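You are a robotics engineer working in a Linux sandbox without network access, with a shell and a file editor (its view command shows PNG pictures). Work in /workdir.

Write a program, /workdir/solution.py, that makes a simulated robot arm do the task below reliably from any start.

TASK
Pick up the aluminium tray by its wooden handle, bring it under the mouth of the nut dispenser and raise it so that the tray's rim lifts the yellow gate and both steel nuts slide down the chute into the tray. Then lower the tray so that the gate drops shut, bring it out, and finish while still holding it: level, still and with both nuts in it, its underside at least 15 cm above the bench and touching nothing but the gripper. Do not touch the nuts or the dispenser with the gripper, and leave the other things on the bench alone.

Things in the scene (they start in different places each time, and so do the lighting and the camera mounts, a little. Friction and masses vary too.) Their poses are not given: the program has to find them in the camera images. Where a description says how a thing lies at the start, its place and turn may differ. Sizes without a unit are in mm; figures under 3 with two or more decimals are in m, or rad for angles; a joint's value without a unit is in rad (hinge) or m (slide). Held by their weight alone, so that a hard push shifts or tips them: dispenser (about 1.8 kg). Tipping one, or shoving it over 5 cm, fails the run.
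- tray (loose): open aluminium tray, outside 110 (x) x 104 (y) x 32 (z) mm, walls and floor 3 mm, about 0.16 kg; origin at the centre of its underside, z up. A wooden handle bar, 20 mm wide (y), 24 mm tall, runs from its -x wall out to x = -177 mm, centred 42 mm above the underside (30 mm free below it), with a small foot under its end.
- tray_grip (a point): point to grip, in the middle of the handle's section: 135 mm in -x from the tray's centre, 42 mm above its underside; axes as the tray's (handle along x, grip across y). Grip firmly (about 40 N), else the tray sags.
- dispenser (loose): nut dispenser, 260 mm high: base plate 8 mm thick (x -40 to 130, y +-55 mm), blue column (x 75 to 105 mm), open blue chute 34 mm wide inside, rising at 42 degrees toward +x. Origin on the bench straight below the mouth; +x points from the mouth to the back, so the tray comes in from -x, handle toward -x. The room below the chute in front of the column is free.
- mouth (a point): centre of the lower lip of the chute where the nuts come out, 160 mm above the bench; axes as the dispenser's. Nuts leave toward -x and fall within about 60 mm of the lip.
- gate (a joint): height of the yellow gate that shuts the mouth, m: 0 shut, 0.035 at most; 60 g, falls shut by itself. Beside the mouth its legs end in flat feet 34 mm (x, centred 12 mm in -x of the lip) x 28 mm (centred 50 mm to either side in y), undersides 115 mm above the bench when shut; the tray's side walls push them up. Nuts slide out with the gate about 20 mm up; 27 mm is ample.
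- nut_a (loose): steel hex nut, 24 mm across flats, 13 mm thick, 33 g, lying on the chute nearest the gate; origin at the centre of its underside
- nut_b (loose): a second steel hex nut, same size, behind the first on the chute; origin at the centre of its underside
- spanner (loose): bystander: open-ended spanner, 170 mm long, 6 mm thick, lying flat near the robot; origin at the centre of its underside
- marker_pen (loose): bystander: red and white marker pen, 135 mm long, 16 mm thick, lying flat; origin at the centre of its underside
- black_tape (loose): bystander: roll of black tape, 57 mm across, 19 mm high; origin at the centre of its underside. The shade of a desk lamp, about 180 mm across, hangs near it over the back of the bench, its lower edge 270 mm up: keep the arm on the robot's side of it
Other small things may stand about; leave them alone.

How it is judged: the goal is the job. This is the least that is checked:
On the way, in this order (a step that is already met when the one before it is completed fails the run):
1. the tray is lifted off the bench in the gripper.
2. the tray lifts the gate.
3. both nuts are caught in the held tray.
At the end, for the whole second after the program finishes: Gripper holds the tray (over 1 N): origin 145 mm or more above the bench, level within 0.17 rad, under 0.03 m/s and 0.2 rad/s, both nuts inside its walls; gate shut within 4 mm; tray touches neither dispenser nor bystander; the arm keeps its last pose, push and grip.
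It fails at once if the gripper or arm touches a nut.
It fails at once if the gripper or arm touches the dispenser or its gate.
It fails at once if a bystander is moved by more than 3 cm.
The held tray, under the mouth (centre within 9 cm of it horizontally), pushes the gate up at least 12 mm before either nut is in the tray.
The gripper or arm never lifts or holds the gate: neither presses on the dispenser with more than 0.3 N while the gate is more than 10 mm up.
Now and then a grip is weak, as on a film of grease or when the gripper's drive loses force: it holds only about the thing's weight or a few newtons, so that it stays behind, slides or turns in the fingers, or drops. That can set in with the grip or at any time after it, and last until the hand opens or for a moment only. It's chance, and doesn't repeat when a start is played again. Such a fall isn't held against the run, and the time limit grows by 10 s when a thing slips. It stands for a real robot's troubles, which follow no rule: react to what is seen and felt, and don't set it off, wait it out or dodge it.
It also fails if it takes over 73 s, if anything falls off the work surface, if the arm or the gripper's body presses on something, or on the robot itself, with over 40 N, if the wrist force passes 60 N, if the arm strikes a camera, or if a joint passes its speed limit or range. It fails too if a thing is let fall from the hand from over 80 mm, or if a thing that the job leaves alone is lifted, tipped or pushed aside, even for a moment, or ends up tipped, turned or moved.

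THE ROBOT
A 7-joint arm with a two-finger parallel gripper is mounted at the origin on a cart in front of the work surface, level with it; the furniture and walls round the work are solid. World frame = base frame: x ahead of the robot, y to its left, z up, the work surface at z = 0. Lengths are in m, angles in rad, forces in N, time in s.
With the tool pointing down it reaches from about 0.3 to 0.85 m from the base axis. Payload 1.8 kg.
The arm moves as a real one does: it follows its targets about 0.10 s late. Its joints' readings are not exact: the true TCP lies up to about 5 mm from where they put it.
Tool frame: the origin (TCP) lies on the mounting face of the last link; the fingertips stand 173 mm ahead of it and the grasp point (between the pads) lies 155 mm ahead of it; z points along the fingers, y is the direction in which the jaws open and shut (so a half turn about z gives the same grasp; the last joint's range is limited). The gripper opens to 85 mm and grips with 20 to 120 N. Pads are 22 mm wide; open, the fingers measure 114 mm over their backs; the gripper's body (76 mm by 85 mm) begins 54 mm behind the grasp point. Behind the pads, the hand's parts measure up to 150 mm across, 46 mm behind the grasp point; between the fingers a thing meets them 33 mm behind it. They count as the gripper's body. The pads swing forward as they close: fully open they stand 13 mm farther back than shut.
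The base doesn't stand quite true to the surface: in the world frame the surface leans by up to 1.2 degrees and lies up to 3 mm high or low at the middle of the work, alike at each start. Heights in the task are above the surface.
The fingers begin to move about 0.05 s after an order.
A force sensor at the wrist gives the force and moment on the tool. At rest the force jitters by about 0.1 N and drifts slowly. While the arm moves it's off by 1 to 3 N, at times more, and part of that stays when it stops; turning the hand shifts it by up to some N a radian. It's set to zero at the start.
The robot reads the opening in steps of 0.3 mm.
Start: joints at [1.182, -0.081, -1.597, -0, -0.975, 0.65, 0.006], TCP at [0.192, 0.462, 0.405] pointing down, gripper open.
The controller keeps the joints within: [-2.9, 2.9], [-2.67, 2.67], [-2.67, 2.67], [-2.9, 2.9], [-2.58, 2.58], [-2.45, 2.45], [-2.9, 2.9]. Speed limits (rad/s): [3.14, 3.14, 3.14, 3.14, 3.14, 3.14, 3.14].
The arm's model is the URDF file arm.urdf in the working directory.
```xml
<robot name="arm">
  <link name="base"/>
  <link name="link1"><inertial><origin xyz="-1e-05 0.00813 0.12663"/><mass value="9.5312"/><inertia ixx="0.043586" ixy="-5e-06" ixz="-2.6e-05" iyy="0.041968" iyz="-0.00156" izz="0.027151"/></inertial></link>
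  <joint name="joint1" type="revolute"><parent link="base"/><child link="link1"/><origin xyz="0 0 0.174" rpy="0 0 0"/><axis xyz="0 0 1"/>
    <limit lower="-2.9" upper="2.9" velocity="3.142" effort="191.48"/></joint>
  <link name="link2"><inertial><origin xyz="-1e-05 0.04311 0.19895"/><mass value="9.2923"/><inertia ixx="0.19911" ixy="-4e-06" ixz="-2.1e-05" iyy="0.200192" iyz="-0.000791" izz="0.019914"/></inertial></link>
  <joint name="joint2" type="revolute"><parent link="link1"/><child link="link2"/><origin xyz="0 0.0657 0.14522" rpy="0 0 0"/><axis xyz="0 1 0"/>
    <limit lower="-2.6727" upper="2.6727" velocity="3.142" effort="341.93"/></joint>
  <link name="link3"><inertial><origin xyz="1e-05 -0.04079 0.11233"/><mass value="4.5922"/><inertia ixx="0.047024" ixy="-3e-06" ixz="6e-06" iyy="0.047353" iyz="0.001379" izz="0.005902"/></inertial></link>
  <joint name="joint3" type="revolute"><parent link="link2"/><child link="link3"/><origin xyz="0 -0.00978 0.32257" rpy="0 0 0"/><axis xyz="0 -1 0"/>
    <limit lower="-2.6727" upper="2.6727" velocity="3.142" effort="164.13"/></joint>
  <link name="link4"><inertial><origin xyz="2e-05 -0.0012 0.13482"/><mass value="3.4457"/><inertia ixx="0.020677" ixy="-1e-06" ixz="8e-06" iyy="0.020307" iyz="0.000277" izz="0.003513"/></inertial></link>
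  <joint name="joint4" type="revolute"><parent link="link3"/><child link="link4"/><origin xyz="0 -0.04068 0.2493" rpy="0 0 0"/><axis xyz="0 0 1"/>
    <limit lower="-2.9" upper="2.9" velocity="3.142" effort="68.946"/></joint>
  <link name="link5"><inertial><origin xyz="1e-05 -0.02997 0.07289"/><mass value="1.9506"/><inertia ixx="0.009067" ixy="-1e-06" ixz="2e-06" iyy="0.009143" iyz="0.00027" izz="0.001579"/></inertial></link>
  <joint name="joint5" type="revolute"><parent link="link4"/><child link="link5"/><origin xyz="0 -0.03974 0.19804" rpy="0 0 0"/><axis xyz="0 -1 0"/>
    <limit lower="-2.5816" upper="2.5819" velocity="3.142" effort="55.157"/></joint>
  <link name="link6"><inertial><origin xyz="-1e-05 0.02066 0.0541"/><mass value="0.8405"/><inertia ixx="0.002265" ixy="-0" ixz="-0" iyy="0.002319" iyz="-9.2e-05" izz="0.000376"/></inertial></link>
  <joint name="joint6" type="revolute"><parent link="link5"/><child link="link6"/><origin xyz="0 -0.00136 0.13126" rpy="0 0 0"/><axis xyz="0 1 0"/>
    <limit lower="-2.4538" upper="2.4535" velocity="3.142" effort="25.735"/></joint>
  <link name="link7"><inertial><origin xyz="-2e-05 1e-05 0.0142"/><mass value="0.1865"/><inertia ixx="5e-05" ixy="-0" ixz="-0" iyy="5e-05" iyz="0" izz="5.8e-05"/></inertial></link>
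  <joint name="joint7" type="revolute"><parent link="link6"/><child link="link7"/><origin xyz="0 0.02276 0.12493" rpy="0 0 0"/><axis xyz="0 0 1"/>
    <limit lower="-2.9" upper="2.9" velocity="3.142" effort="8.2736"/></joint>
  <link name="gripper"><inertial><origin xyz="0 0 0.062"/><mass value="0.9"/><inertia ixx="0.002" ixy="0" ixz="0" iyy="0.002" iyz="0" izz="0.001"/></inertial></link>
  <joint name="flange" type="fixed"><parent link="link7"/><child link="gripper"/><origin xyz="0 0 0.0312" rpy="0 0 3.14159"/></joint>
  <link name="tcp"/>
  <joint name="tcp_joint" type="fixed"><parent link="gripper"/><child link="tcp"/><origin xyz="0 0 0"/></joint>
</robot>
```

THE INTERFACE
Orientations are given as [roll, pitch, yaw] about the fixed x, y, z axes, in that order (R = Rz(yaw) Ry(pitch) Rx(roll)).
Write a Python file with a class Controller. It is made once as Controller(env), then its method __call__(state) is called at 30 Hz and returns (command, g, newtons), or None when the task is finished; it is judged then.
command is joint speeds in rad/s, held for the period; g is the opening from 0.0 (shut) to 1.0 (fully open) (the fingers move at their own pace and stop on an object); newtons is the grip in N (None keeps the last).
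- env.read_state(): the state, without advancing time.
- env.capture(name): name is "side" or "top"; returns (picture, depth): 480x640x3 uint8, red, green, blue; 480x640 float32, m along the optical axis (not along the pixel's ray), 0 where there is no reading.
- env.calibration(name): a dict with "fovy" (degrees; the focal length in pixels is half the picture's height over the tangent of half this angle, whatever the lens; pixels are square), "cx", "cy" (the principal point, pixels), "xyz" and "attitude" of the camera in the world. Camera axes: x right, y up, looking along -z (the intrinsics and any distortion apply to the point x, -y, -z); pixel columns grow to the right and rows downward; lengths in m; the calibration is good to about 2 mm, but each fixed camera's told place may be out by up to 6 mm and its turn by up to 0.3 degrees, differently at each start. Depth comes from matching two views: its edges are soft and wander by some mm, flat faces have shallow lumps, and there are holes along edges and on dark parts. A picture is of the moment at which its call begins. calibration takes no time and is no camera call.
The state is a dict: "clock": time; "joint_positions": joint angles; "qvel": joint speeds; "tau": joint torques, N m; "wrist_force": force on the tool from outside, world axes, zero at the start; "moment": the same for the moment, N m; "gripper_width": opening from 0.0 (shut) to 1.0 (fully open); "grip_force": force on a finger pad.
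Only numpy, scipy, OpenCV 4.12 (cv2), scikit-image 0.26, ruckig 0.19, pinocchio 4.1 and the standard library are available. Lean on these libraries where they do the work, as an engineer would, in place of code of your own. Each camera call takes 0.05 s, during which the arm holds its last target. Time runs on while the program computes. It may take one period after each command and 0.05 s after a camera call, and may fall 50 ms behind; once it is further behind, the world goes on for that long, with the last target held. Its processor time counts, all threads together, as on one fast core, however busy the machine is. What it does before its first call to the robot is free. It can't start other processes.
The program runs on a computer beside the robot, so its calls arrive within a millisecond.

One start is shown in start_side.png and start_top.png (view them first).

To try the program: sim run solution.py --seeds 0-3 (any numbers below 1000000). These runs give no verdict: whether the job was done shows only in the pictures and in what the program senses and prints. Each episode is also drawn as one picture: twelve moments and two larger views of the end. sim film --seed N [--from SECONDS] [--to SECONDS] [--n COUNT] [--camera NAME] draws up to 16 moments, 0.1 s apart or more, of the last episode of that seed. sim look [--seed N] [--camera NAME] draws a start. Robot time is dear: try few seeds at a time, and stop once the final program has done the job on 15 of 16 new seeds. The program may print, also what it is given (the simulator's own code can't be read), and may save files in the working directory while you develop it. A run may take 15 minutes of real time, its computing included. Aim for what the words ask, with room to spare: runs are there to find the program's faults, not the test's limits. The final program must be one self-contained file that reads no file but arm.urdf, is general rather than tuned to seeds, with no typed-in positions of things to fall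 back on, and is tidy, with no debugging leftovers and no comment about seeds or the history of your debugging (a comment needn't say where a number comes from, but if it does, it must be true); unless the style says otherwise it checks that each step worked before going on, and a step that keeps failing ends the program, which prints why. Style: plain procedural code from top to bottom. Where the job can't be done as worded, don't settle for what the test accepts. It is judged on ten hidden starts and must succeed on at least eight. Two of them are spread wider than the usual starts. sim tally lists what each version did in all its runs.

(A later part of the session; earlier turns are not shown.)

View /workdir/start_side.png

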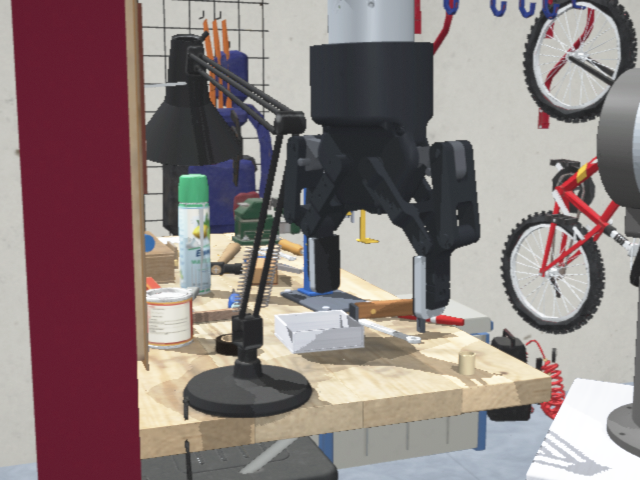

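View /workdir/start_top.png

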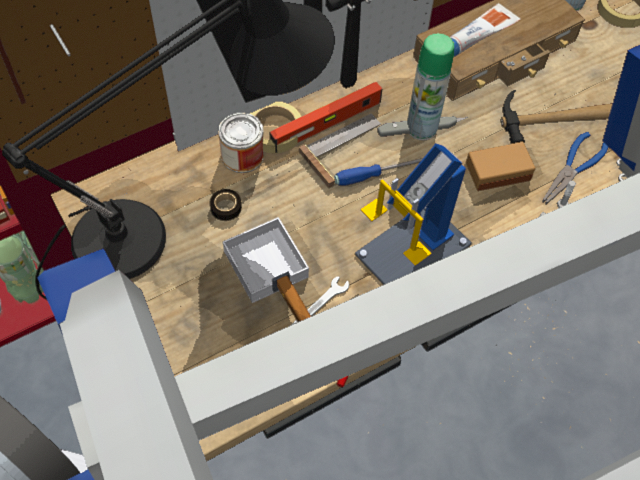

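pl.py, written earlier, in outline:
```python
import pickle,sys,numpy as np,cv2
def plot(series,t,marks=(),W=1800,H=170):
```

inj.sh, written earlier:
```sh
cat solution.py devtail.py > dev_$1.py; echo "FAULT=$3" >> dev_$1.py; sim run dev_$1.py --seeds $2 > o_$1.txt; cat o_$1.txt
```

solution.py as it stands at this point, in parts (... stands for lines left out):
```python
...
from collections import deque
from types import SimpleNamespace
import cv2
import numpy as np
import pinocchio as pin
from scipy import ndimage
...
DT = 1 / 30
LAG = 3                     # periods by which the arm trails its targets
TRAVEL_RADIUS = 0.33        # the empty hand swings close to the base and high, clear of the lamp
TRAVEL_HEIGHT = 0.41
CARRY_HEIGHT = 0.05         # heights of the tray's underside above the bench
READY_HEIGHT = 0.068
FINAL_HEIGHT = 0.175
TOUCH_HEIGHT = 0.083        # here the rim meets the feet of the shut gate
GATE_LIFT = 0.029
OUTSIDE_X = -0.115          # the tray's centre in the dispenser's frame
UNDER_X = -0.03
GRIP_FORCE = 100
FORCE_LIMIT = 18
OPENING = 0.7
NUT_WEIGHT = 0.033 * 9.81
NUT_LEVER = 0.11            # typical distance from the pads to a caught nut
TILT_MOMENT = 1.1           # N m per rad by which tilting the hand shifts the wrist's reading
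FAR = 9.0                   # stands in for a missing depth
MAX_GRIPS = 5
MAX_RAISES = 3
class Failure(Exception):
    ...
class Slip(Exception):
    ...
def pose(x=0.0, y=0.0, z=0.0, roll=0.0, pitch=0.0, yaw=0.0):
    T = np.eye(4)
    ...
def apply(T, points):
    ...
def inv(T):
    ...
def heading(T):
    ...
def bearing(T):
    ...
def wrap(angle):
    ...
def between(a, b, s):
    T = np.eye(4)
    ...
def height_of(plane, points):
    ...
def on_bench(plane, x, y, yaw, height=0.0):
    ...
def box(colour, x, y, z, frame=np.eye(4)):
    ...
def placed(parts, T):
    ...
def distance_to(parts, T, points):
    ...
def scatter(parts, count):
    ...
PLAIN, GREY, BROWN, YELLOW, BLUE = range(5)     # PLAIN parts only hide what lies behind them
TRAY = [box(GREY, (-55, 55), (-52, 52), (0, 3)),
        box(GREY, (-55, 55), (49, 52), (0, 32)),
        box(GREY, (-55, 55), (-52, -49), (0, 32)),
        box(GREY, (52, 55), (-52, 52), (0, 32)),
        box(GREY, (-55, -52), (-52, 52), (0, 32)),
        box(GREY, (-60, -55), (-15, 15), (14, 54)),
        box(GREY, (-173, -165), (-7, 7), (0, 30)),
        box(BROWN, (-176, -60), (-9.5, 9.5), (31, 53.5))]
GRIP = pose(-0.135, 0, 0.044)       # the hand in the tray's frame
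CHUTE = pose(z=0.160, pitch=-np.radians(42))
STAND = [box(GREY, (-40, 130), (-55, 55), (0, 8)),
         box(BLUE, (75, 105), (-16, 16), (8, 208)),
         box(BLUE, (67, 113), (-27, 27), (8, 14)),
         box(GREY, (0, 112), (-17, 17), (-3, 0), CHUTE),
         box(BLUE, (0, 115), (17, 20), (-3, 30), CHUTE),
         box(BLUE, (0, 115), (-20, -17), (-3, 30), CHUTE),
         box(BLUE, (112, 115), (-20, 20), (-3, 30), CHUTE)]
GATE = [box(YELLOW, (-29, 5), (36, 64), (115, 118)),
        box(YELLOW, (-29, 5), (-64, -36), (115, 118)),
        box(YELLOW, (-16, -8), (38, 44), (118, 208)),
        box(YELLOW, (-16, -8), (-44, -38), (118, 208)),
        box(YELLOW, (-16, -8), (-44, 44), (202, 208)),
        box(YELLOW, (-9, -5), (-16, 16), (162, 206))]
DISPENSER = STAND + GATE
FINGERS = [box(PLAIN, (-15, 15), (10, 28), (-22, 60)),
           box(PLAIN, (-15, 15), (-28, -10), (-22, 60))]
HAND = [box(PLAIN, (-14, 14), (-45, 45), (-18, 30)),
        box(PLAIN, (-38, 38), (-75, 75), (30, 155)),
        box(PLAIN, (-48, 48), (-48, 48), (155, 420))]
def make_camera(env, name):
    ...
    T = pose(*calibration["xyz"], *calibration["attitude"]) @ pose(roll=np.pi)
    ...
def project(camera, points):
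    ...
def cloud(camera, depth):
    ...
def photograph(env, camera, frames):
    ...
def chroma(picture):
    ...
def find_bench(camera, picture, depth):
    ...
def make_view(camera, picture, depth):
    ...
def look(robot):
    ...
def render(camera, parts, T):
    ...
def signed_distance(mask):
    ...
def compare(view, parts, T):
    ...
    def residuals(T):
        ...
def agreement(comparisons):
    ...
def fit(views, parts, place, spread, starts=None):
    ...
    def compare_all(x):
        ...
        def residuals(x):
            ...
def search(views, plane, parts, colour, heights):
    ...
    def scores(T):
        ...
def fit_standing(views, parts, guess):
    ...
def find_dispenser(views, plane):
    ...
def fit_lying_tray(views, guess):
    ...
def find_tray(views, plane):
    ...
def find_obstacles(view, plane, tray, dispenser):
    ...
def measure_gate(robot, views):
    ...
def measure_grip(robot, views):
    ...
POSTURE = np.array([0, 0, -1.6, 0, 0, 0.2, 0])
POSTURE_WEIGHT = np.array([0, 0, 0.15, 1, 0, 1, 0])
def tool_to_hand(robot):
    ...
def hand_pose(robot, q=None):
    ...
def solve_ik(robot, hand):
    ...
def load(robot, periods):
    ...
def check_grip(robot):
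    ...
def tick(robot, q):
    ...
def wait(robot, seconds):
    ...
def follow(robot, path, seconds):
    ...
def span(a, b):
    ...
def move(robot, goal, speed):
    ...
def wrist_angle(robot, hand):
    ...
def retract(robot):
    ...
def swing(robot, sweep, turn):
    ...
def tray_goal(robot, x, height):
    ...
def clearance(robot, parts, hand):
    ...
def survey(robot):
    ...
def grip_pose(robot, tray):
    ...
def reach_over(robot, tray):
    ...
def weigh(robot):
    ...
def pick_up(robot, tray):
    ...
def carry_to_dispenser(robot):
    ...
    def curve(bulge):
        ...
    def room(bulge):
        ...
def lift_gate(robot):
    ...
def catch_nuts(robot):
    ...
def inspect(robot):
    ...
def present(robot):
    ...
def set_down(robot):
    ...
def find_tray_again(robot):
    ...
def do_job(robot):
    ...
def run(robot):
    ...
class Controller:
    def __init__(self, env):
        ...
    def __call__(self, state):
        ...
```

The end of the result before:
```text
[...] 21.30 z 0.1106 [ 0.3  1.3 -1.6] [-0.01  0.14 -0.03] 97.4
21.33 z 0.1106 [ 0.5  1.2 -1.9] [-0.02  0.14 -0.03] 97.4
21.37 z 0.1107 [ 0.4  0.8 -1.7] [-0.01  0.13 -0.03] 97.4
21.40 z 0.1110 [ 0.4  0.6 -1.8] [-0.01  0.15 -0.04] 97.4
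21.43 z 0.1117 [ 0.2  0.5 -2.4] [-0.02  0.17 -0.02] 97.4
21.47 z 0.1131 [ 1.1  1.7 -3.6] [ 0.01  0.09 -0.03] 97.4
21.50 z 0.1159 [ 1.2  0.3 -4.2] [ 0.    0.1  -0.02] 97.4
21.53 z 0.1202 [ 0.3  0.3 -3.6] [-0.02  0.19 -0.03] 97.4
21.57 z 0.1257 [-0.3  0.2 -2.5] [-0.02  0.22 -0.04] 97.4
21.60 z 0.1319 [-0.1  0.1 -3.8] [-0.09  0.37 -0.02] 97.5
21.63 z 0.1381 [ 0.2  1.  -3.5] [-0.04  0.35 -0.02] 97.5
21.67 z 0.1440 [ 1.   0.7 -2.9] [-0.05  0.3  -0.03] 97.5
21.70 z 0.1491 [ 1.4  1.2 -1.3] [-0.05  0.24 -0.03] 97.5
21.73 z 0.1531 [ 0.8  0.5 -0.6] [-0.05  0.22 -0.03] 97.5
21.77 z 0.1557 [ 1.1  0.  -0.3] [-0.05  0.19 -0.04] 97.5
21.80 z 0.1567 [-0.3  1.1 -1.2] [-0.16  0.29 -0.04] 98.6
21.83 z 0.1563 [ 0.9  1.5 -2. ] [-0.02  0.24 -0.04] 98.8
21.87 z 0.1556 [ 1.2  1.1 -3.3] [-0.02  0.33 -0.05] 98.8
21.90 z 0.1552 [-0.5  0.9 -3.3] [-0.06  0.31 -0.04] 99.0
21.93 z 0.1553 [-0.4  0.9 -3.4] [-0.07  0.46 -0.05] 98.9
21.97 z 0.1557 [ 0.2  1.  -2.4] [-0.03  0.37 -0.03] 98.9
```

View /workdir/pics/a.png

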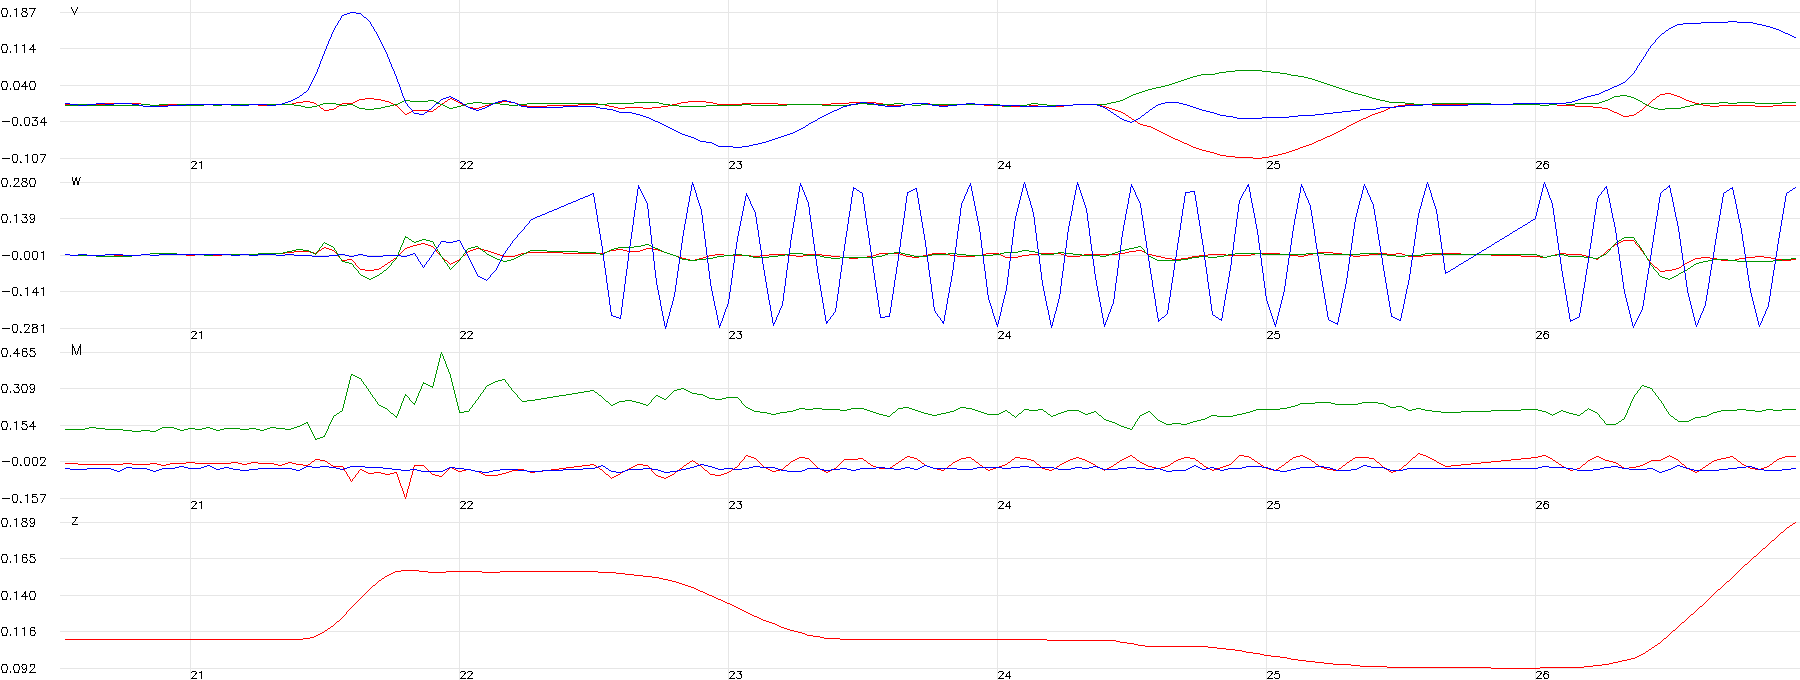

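```bash
cd /workdir; python - <<'E'
import pickle,glob,numpy as np
np.set_printoptions(suppress=True,linewidth=150)
for n in sorted(glob.glob('data/r*.pkl')):
    try:L=pickle.load(open(n,'rb'))[0]
    except: continue
    t=np.array([l['clock'] for l in L]);v=np.array([l['qvel'] for l in L])
    hf=abs(v[2:,6]-2*v[1:-1,6]+v[:-2,6])
    print(n,round(max(l['grip_force'] for l in L)),[round(float(np.median(hf[(t[1:-1]>a)&(t[1:-1]<a+2)])),2) for a in np.arange(8,t[-1]-1,2)],abs(v[-6:]).max(0).round(3))
L=pickle.load(open('data/r11005.pkl','rb'))[0]
for l in L:
    if 23.6<l['clock']<24.2: print('%.3f'%l['clock'],l['joint_positions'][[3,6]].round(5),l['qvel'].round(3),l['tau'][6].round(3),l['grip_force'])
E
```

```text
data/r10824.pkl 72 [0.0, 0.0, 0.0, 0.0, 0.01, 0.0, 0.0, 0.0] [0.001 0.007 0.004 0.001 0.011 0.009 0.001]
data/r10911.pkl 102 [0.0, 0.0, 0.0, 0.0, 0.01, 0.03, 0.0, 0.0, 0.0] [0.001 0.001 0.002 0.001 0.003 0.007 0.001]
data/r11005.pkl 99 [0.0, 0.0, 0.0, 0.0, 0.0, 0.0, 0.0, 0.16, 0.16, 0.01, 0.0, 0.0, 0.0, 0.0, 0.0, 0.0, 0.16, 0.45, 0.31, 0.16, 0.23, 0.16, 0.23, 0.13, 0.11, 0.08] [0.003 0.001 0.001 0.012 0.002 0.005 0.137]
data/r12115.pkl 105 [0.0, 0.0, 0.0, 0.0, 0.0, 0.01, 0.0, 0.01, 0.0] [0.001 0.001 0.002 0.002 0.003 0.005 0.001]
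data/r12599.pkl 70 [0.0, 0.0, 0.0, 0.0, 0.04, 0.01, 0.0, 0.01, 0.06, 0.0, 0.01] [0.001 0.002 0.01  0.001 0.01  0.011 0.03 ]
data/r13377.pkl 70 [0.0, 0.0, 0.0] [0.057 0.023 0.011 0.027 0.02  0.03  0.001]
data/r13618.pkl 99 [0.0, 0.0, 0.0, 0.0, 0.0, 0.0, 0.0, 0.0] [0.001 0.001 0.002 0.001 0.001 0.007 0.001]
data/r5191.pkl 74 [0.0, 0.0, 0.0, 0.0, 0.01, 0.02, 0.0, 0.0, 0.0] [0.001 0.002 0.001 0.002 0.001 0.001 0.001]
data/r5503.pkl 73 [0.0, 0.0, 0.0, 0.0, 0.06, 0.0, 0.0, 0.0] [0.003 0.002 0.003 0.01  0.002 0.001 0.001]
23.633 [-0.0018  0.0108] [ 0.002  0.002 -0.003 -0.003 -0.004  0.002  0.014] -0.282 99.12899494171143
23.667 [-0.00173  0.0108 ] [ 0.002 -0.     0.     0.001  0.    -0.003 -0.236] -0.308 99.13779258728027
23.700 [-0.00175  0.01063] [ 0.    -0.002  0.004  0.003  0.001 -0.004 -0.255] -0.341 99.15197610855103
23.733 [-0.00177  0.01047] [ 0.    -0.003  0.002  0.002  0.003  0.001 -0.045] -0.382 99.15221214294434
23.767 [-0.00181  0.0105 ] [ 0.001  0.    -0.001 -0.     0.001  0.004  0.214] -0.39 99.14232730865479
23.800 [-0.00181  0.0106 ] [ 0.001  0.002 -0.003 -0.003 -0.001  0.     0.264] -0.346 99.12871599197388
23.833 [-0.00175  0.01062] [ 0.001  0.001 -0.002 -0.005 -0.001 -0.001  0.073] -0.345 99.12903785705566
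23.867 [-0.00176  0.01059] [ 0.     0.     0.001 -0.001 -0.001 -0.002 -0.193] -0.421 99.13465976715088
23.900 [-0.00173  0.01037] [ 0.001 -0.001  0.003  0.002  0.001 -0.002 -0.272] -0.37 99.14989829063416
23.933 [-0.00179  0.01017] [ 0.    -0.001  0.001  0.004  0.002  0.    -0.103] -0.386 99.15212273597717
23.967 [-0.00177  0.01012] [-0.001 -0.    -0.001  0.     0.     0.002  0.166] -0.377 99.14530634880066
24.000 [-0.00179  0.01025] [-0.    -0.    -0.002 -0.003 -0.002  0.003  0.274] -0.349 99.13197040557861
24.033 [-0.00205  0.01032] [ 0.001 -0.    -0.005 -0.017 -0.    -0.003  0.133] -0.345 99.12343740463257
24.067 [-0.0025   0.01037] [-0.001 -0.002 -0.006 -0.01   0.    -0.003 -0.141] -0.363 99.13055777549744
24.100 [-0.00276  0.01023] [-0.002  0.002 -0.005 -0.005 -0.001  0.001 -0.279] -0.35 99.14026021957397
24.133 [-0.00297  0.01007] [ 0.001  0.005 -0.004  0.     0.     0.002 -0.157] -0.36 99.14504528045654
24.167 [-0.00301  0.01006] [ 0.002  0.007 -0.001 -0.001  0.004  0.     0.112] -0.327 99.13967728614807
```

```bash
cd /workdir; python - <<'E'
s=open('solution.py').read()
def rep(a,b):
    global s
    assert s.count(a)==1,a
    s=s.replace(a,b)
def sect(a,b,t):
    global s
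    i=s.index(a);j=s.index(b,i);s=s[:i]+t+s[j:]
rep("GRIP_FORCE = 100","GRIP_FORCE = 50")
open('solution.py','w').write(s)
d=open('devtail.py').read()
d=d.replace("            n='data","            t=np.array([l['clock'] for l in LOG]);v=np.array([l['qvel'] for l in LOG]);hf=abs(v[2:,6]-2*v[1:-1,6]+v[:-2,6]);print('  hf',[round(float(np.median(hf[(t[1:-1]>a)&(t[1:-1]<a+1.5)])),2) for a in np.arange(14,t[-1]-.7,1)],abs(v[-6:]).max(0).round(3))\n            n='data")
open('devtail.py','w').write(d)
E
bash inj.sh a 13 None & 
bash inj.sh b 12 "(lambda r:r.carrying and heading(hand_pose(r))<0.2,2,0.234)" > /dev/null
wait; cat o_b.txt
bash inj.sh c 11 "(lambda r:r.raises==1 and hand_pose(r)[2,3]>0.15,20,0.3)"
```

```text
seed 13: ran (24.79 s, 0.99 s of it while the program computed)
  peaks (forces smoothed over 0.04 s; joint_speed as a share of its limit): {'wrist_N': 3.78, 'joint_speed': 0.43}
  printed:
      0.0 fit_standing [-0.5 -2.3 73. ] 0.93
      0.0 fit_standing [-1.   1.6 30.1] 0.93
      0.0 fit_lying_tray [  0.2  -0.7  -0.6 -27.2   0.   -3.8] 0.94
      2.1 survey [-7.1 -5.1 -0.4] 0.89
      weigh 3.52 Fz -1.51 My 0.108 Fx -0.01
      14.3 measure_grip [-1.6  3.5  0.8 19.6] 0.93
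      weigh 3.73 Fz -1.70 My 0.109 Fx 0.49
      17.6 measure_gate [27.2] 0.83
      weigh 5.52 Fz -2.11 My 0.182 Fx 0.56
      21.0 measure_grip [-0.  -0.8 -0.4 24.1] 0.92
      21.0 measure_gate [0.] 0.84
      23.0 measure_grip [ 0.8  0.6  0.5 -3.6] 0.93
    Done: the tray is held up with the weight of 1.8 nuts in it; the gate is shut.
      hf [0.0, 0.0, 0.0, 0.07, 0.07, 0.07, 0.06, 0.04, 0.05] [0.001 0.001 0.001 0.001 0.002 0.007 0.038]
    data/r11005.pkl D [ 0.577 -0.375] -0.58
seed 13 drawn, picture: /workdir/pics/film_19_13.png
1 run
seed 12: ran (30.61 s, 0.88 s of it while the program computed)
  peaks (forces smoothed over 0.04 s; joint_speed as a share of its limit): {'wrist_N': 9.62, 'joint_speed': 0.45}
  printed:
      0.0 fit_standing [ 2.1 -0.5  2.7] 0.91
      0.0 fit_standing [ -2.3  -4.1 -43.9] 0.96
      0.0 fit_lying_tray [ -0.   -0.3   0.2 -10.4  -2.9   0.5] 0.96
      2.1 survey [ 2.5 -0.1  0.7] 0.89
      weigh 3.87 Fz -1.67 My 0.118 Fx 0.11
      INJECT 11.6417
    Grip 1 failed at 11.7 s: the grip has lost its force.
      15.0 fit_standing [ -3.8   4.8 -13.2] 0.88
      15.0 fit_lying_tray [   1.1   -0.2    7.6 -121.8  -30.5   32.5] 0.88
      weigh 3.63 Fz -1.50 My 0.114 Fx 0.00
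      20.1 measure_grip [ 0.2 -1.1  2.5 -2.6] 0.94
      weigh 3.54 Fz -1.47 My 0.111 Fx 0.06
      23.4 measure_gate [26.4] 0.88
      weigh 5.55 Fz -2.13 My 0.182 Fx 0.14
      26.8 measure_grip [-1.1  0.9 -0.6 23.2] 0.94
      26.8 measure_gate [-0.3] 0.85
      28.8 measure_grip [ 0.5  1.1  0.  -1.9] 0.95
    Done: the tray is held up with the weight of 2.0 nuts in it; the gate is shut.
      hf [0.0, 0.0, 0.01, 0.0, 0.01, 0.01, 0.0, 0.0, 0.01, 0.03, 0.02, 0.02, 0.02, 0.01, 0.01] [0.002 0.001 0.001 0.001 0.002 0.007 0.022]
    data/r12918.pkl D [ 0.554 -0.343] -0.65
seed 12 drawn, picture: /workdir/pics/film_18_12.png
1 run
seed 11: ran (28.47 s, 2.07 s of it while the program computed)
  peaks (forces smoothed over 0.04 s; joint_speed as a share of its limit): {'wrist_N': 9.8, 'joint_speed': 0.44}
  printed:
      0.0 fit_standing [  2.5   4.3 -95.4] 0.92
      0.0 fit_standing [ -1.3  -1.4 -42.6] 0.92
      0.0 fit_lying_tray [-0.2  0.  -0.1 11.4  7.7 -5.2] 0.92
      2.1 survey [21.4 -0.7 -0.3] 0.82
    Grip 1 failed at 9.2 s: the grip is weak.
      10.2 fit_standing [ 1.9 13.8  1.7] 0.89
      10.2 fit_lying_tray [-0.6 -0.5 -0.8 -5.8 11.1 -2.9] 0.89
      weigh 3.57 Fz -1.46 My 0.113 Fx 0.02
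      17.0 measure_grip [ -3.1 -12.4  -1.   15.9] 0.92
      weigh 3.20 Fz -1.31 My 0.101 Fx -1.20
      INJECT 19.65
    Grip 2 failed at 19.7 s: the grip has lost its force.
      21.2 fit_standing [16.6 -5.3 27.4] 0.28
      21.2 fit_lying_tray [  4.8  -1.7  -2.1   6.8  53.7 -50.4] 0.32
      25.2 fit_standing [ -0.5   6.1 125.9] 0.45
      25.2 fit_lying_tray [-0.9 -0.4  0.9 -8.2  4.3 18.5] 0.46
      25.2 fit_standing [  0.4  16.1 116.4] 0.38
      25.2 fit_lying_tray [  1.6   9.6  -3.2  40.   12.9 110.6] 0.38
      25.2 fit_standing [-1.1 -4.4  1.1] 0.44
      25.2 fit_lying_tray [-0.9 -1.9  2.8 -5.9 -2.   1.4] 0.44
      25.2 fit_standing [ 3.1  5.3 94.3] 0.34
      25.2 fit_lying_tray [ -3.4   6.5  -1.2 -16.4  85.   66.6] 0.31
      25.2 fit_standing [ 3.3 -7.   1.5] 0.43
      25.2 fit_lying_tray [ -1.2  -1.5   1.9 -11.    2.8   8.5] 0.45
      25.2 fit_standing [ 6.7  6.5 71.1] 0.33
      25.2 fit_lying_tray [  0.2   7.2  -0.4 -21.8  69.   31.5] 0.30
    Stopped: cannot find the tray lying upright after the slip.
      hf [0.0, 0.0, 0.0, 0.0, 0.0, 0.0, 0.0, 0.0, 0.0, 0.0, 0.0] [0.036 0.019 0.003 0.002 0.013 0.022 0.001]
    data/r13291.pkl D [ 0.52  -0.398] -0.75
seed 11 drawn, picture: /workdir/pics/film_20_11.png
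1 run
```

```bash
cd /workdir; python - <<'E'
import pickle,cv2,numpy as np
L,S,F,cams,pl,D,o=pickle.load(open('data/r13291.pkl','rb'))
from pl import logplot
cv2.imwrite('pics/a.png',np.hstack([cv2.resize(s[2][150:400,200:520],None,fx=2.8,fy=2.8,interpolation=cv2.INTER_CUBIC) for s in S[-2:]])[...,::-1])
cv2.imwrite('pics/b.png',logplot(pickle.load(open('data/r12918.pkl','rb'))[0],[],7))
E
```

View /workdir/pics/a.png

View /workdir/pics/b.png

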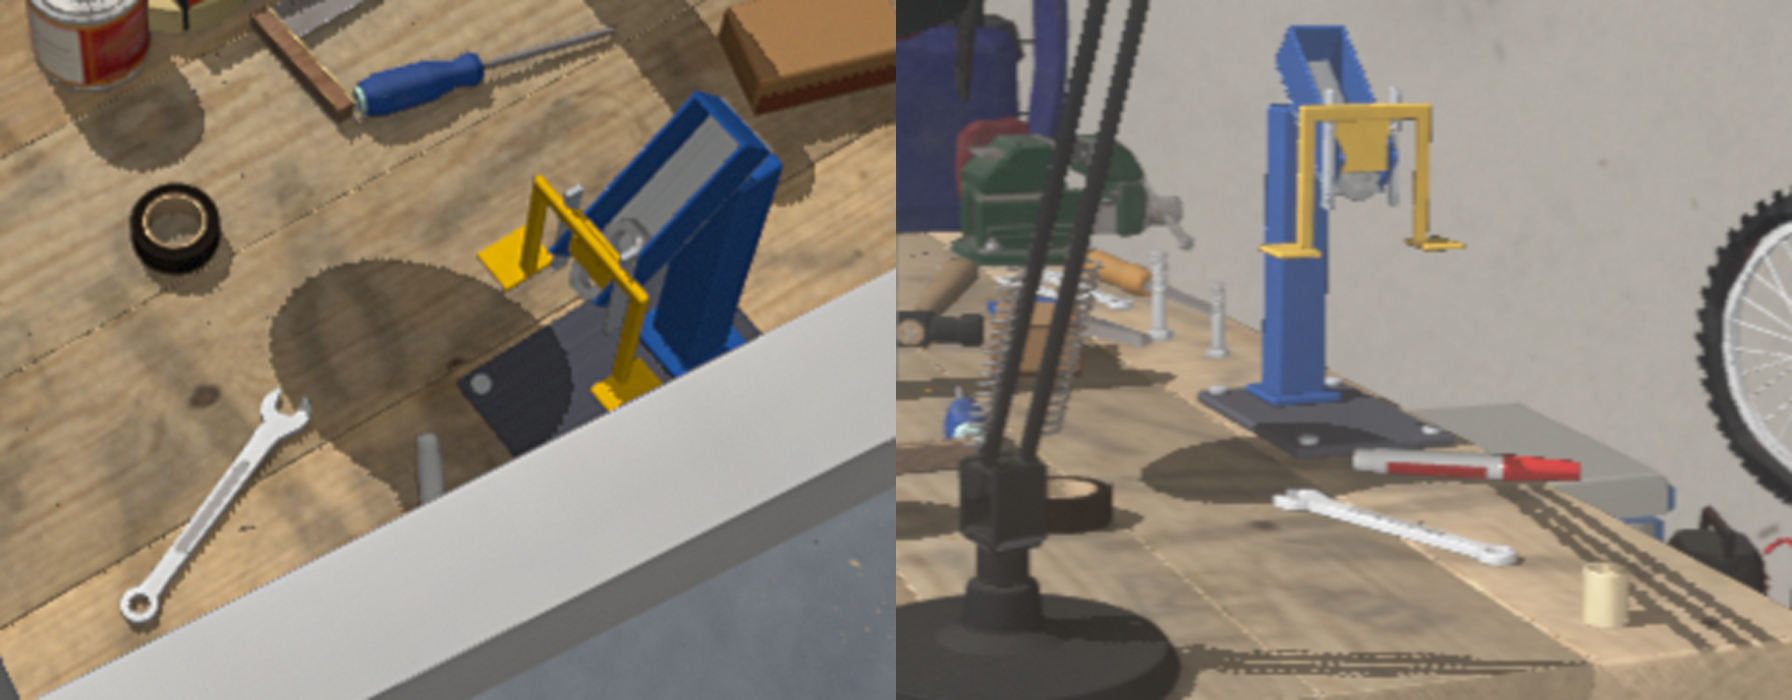

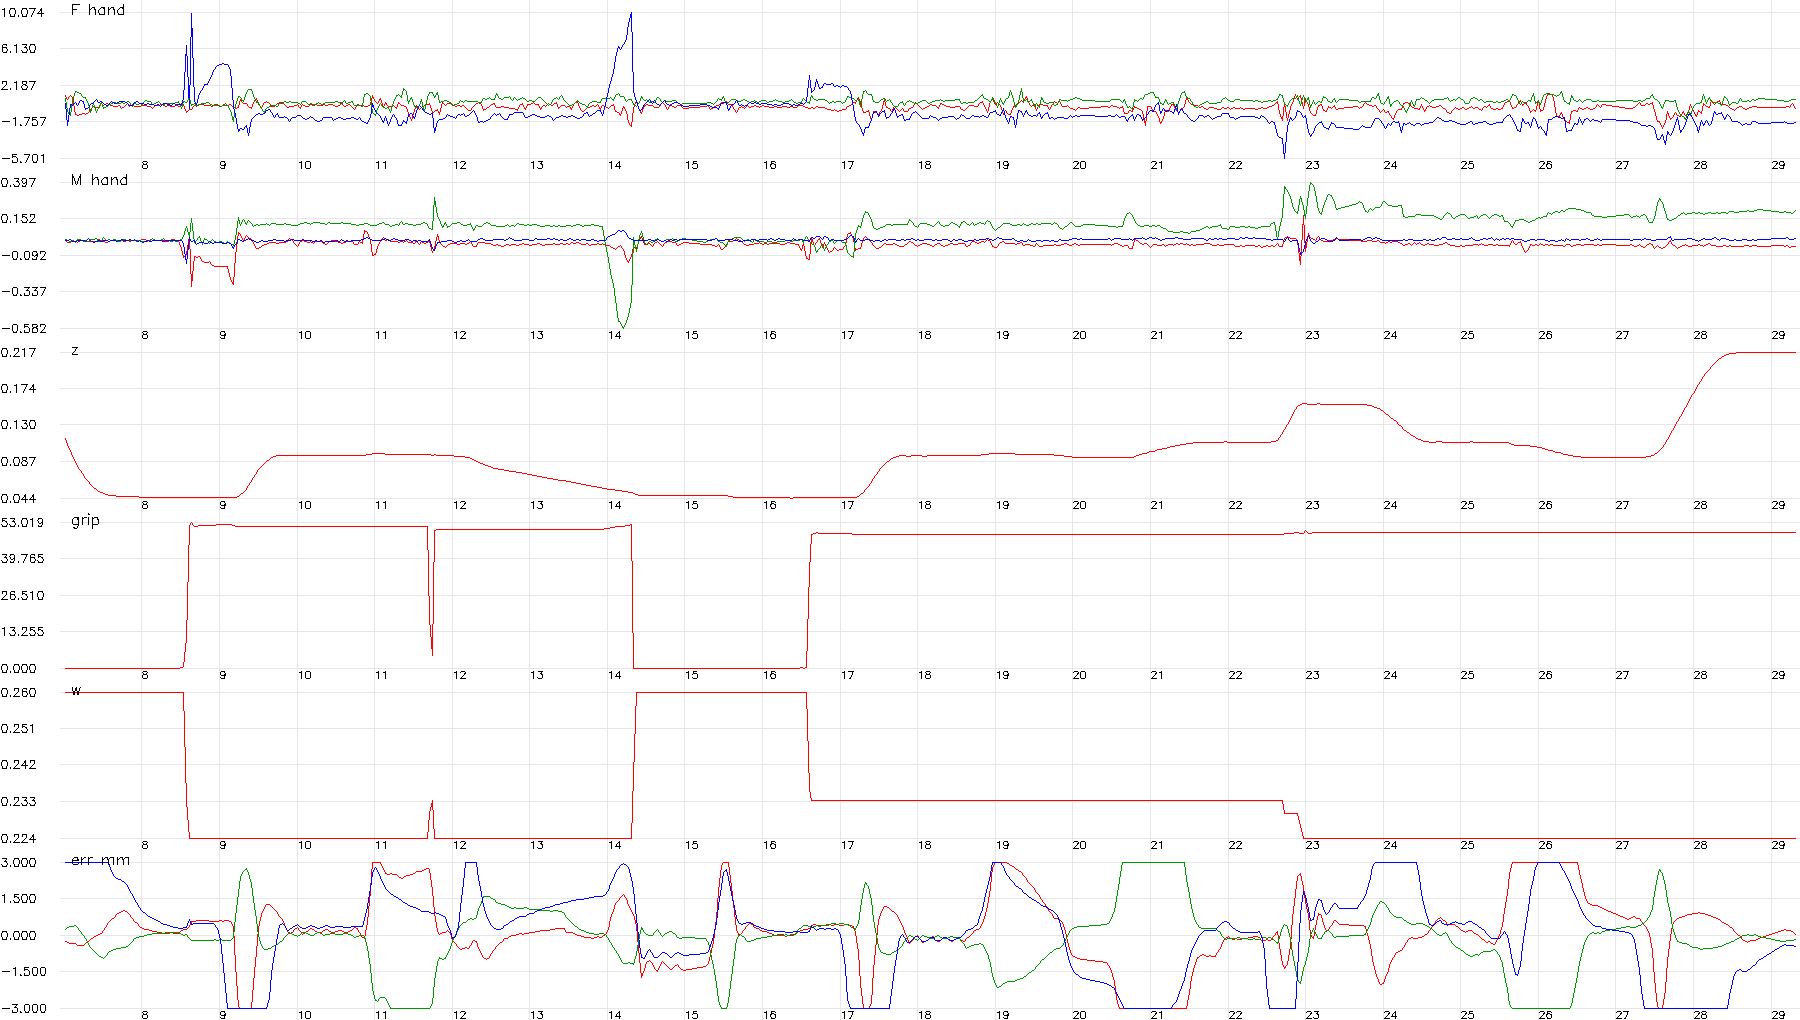

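```bash
cd /workdir; sim film --seed 11 --from 19.5 --to 21.0 --n 16 --camera side; cp pics/$(ls -t pics | head -1) pics/c.png
```

View /workdir/pics/c.png

View /workdir/pics/film_20_11.png

```text
picture: /workdir/pics/part_3_11.png
```

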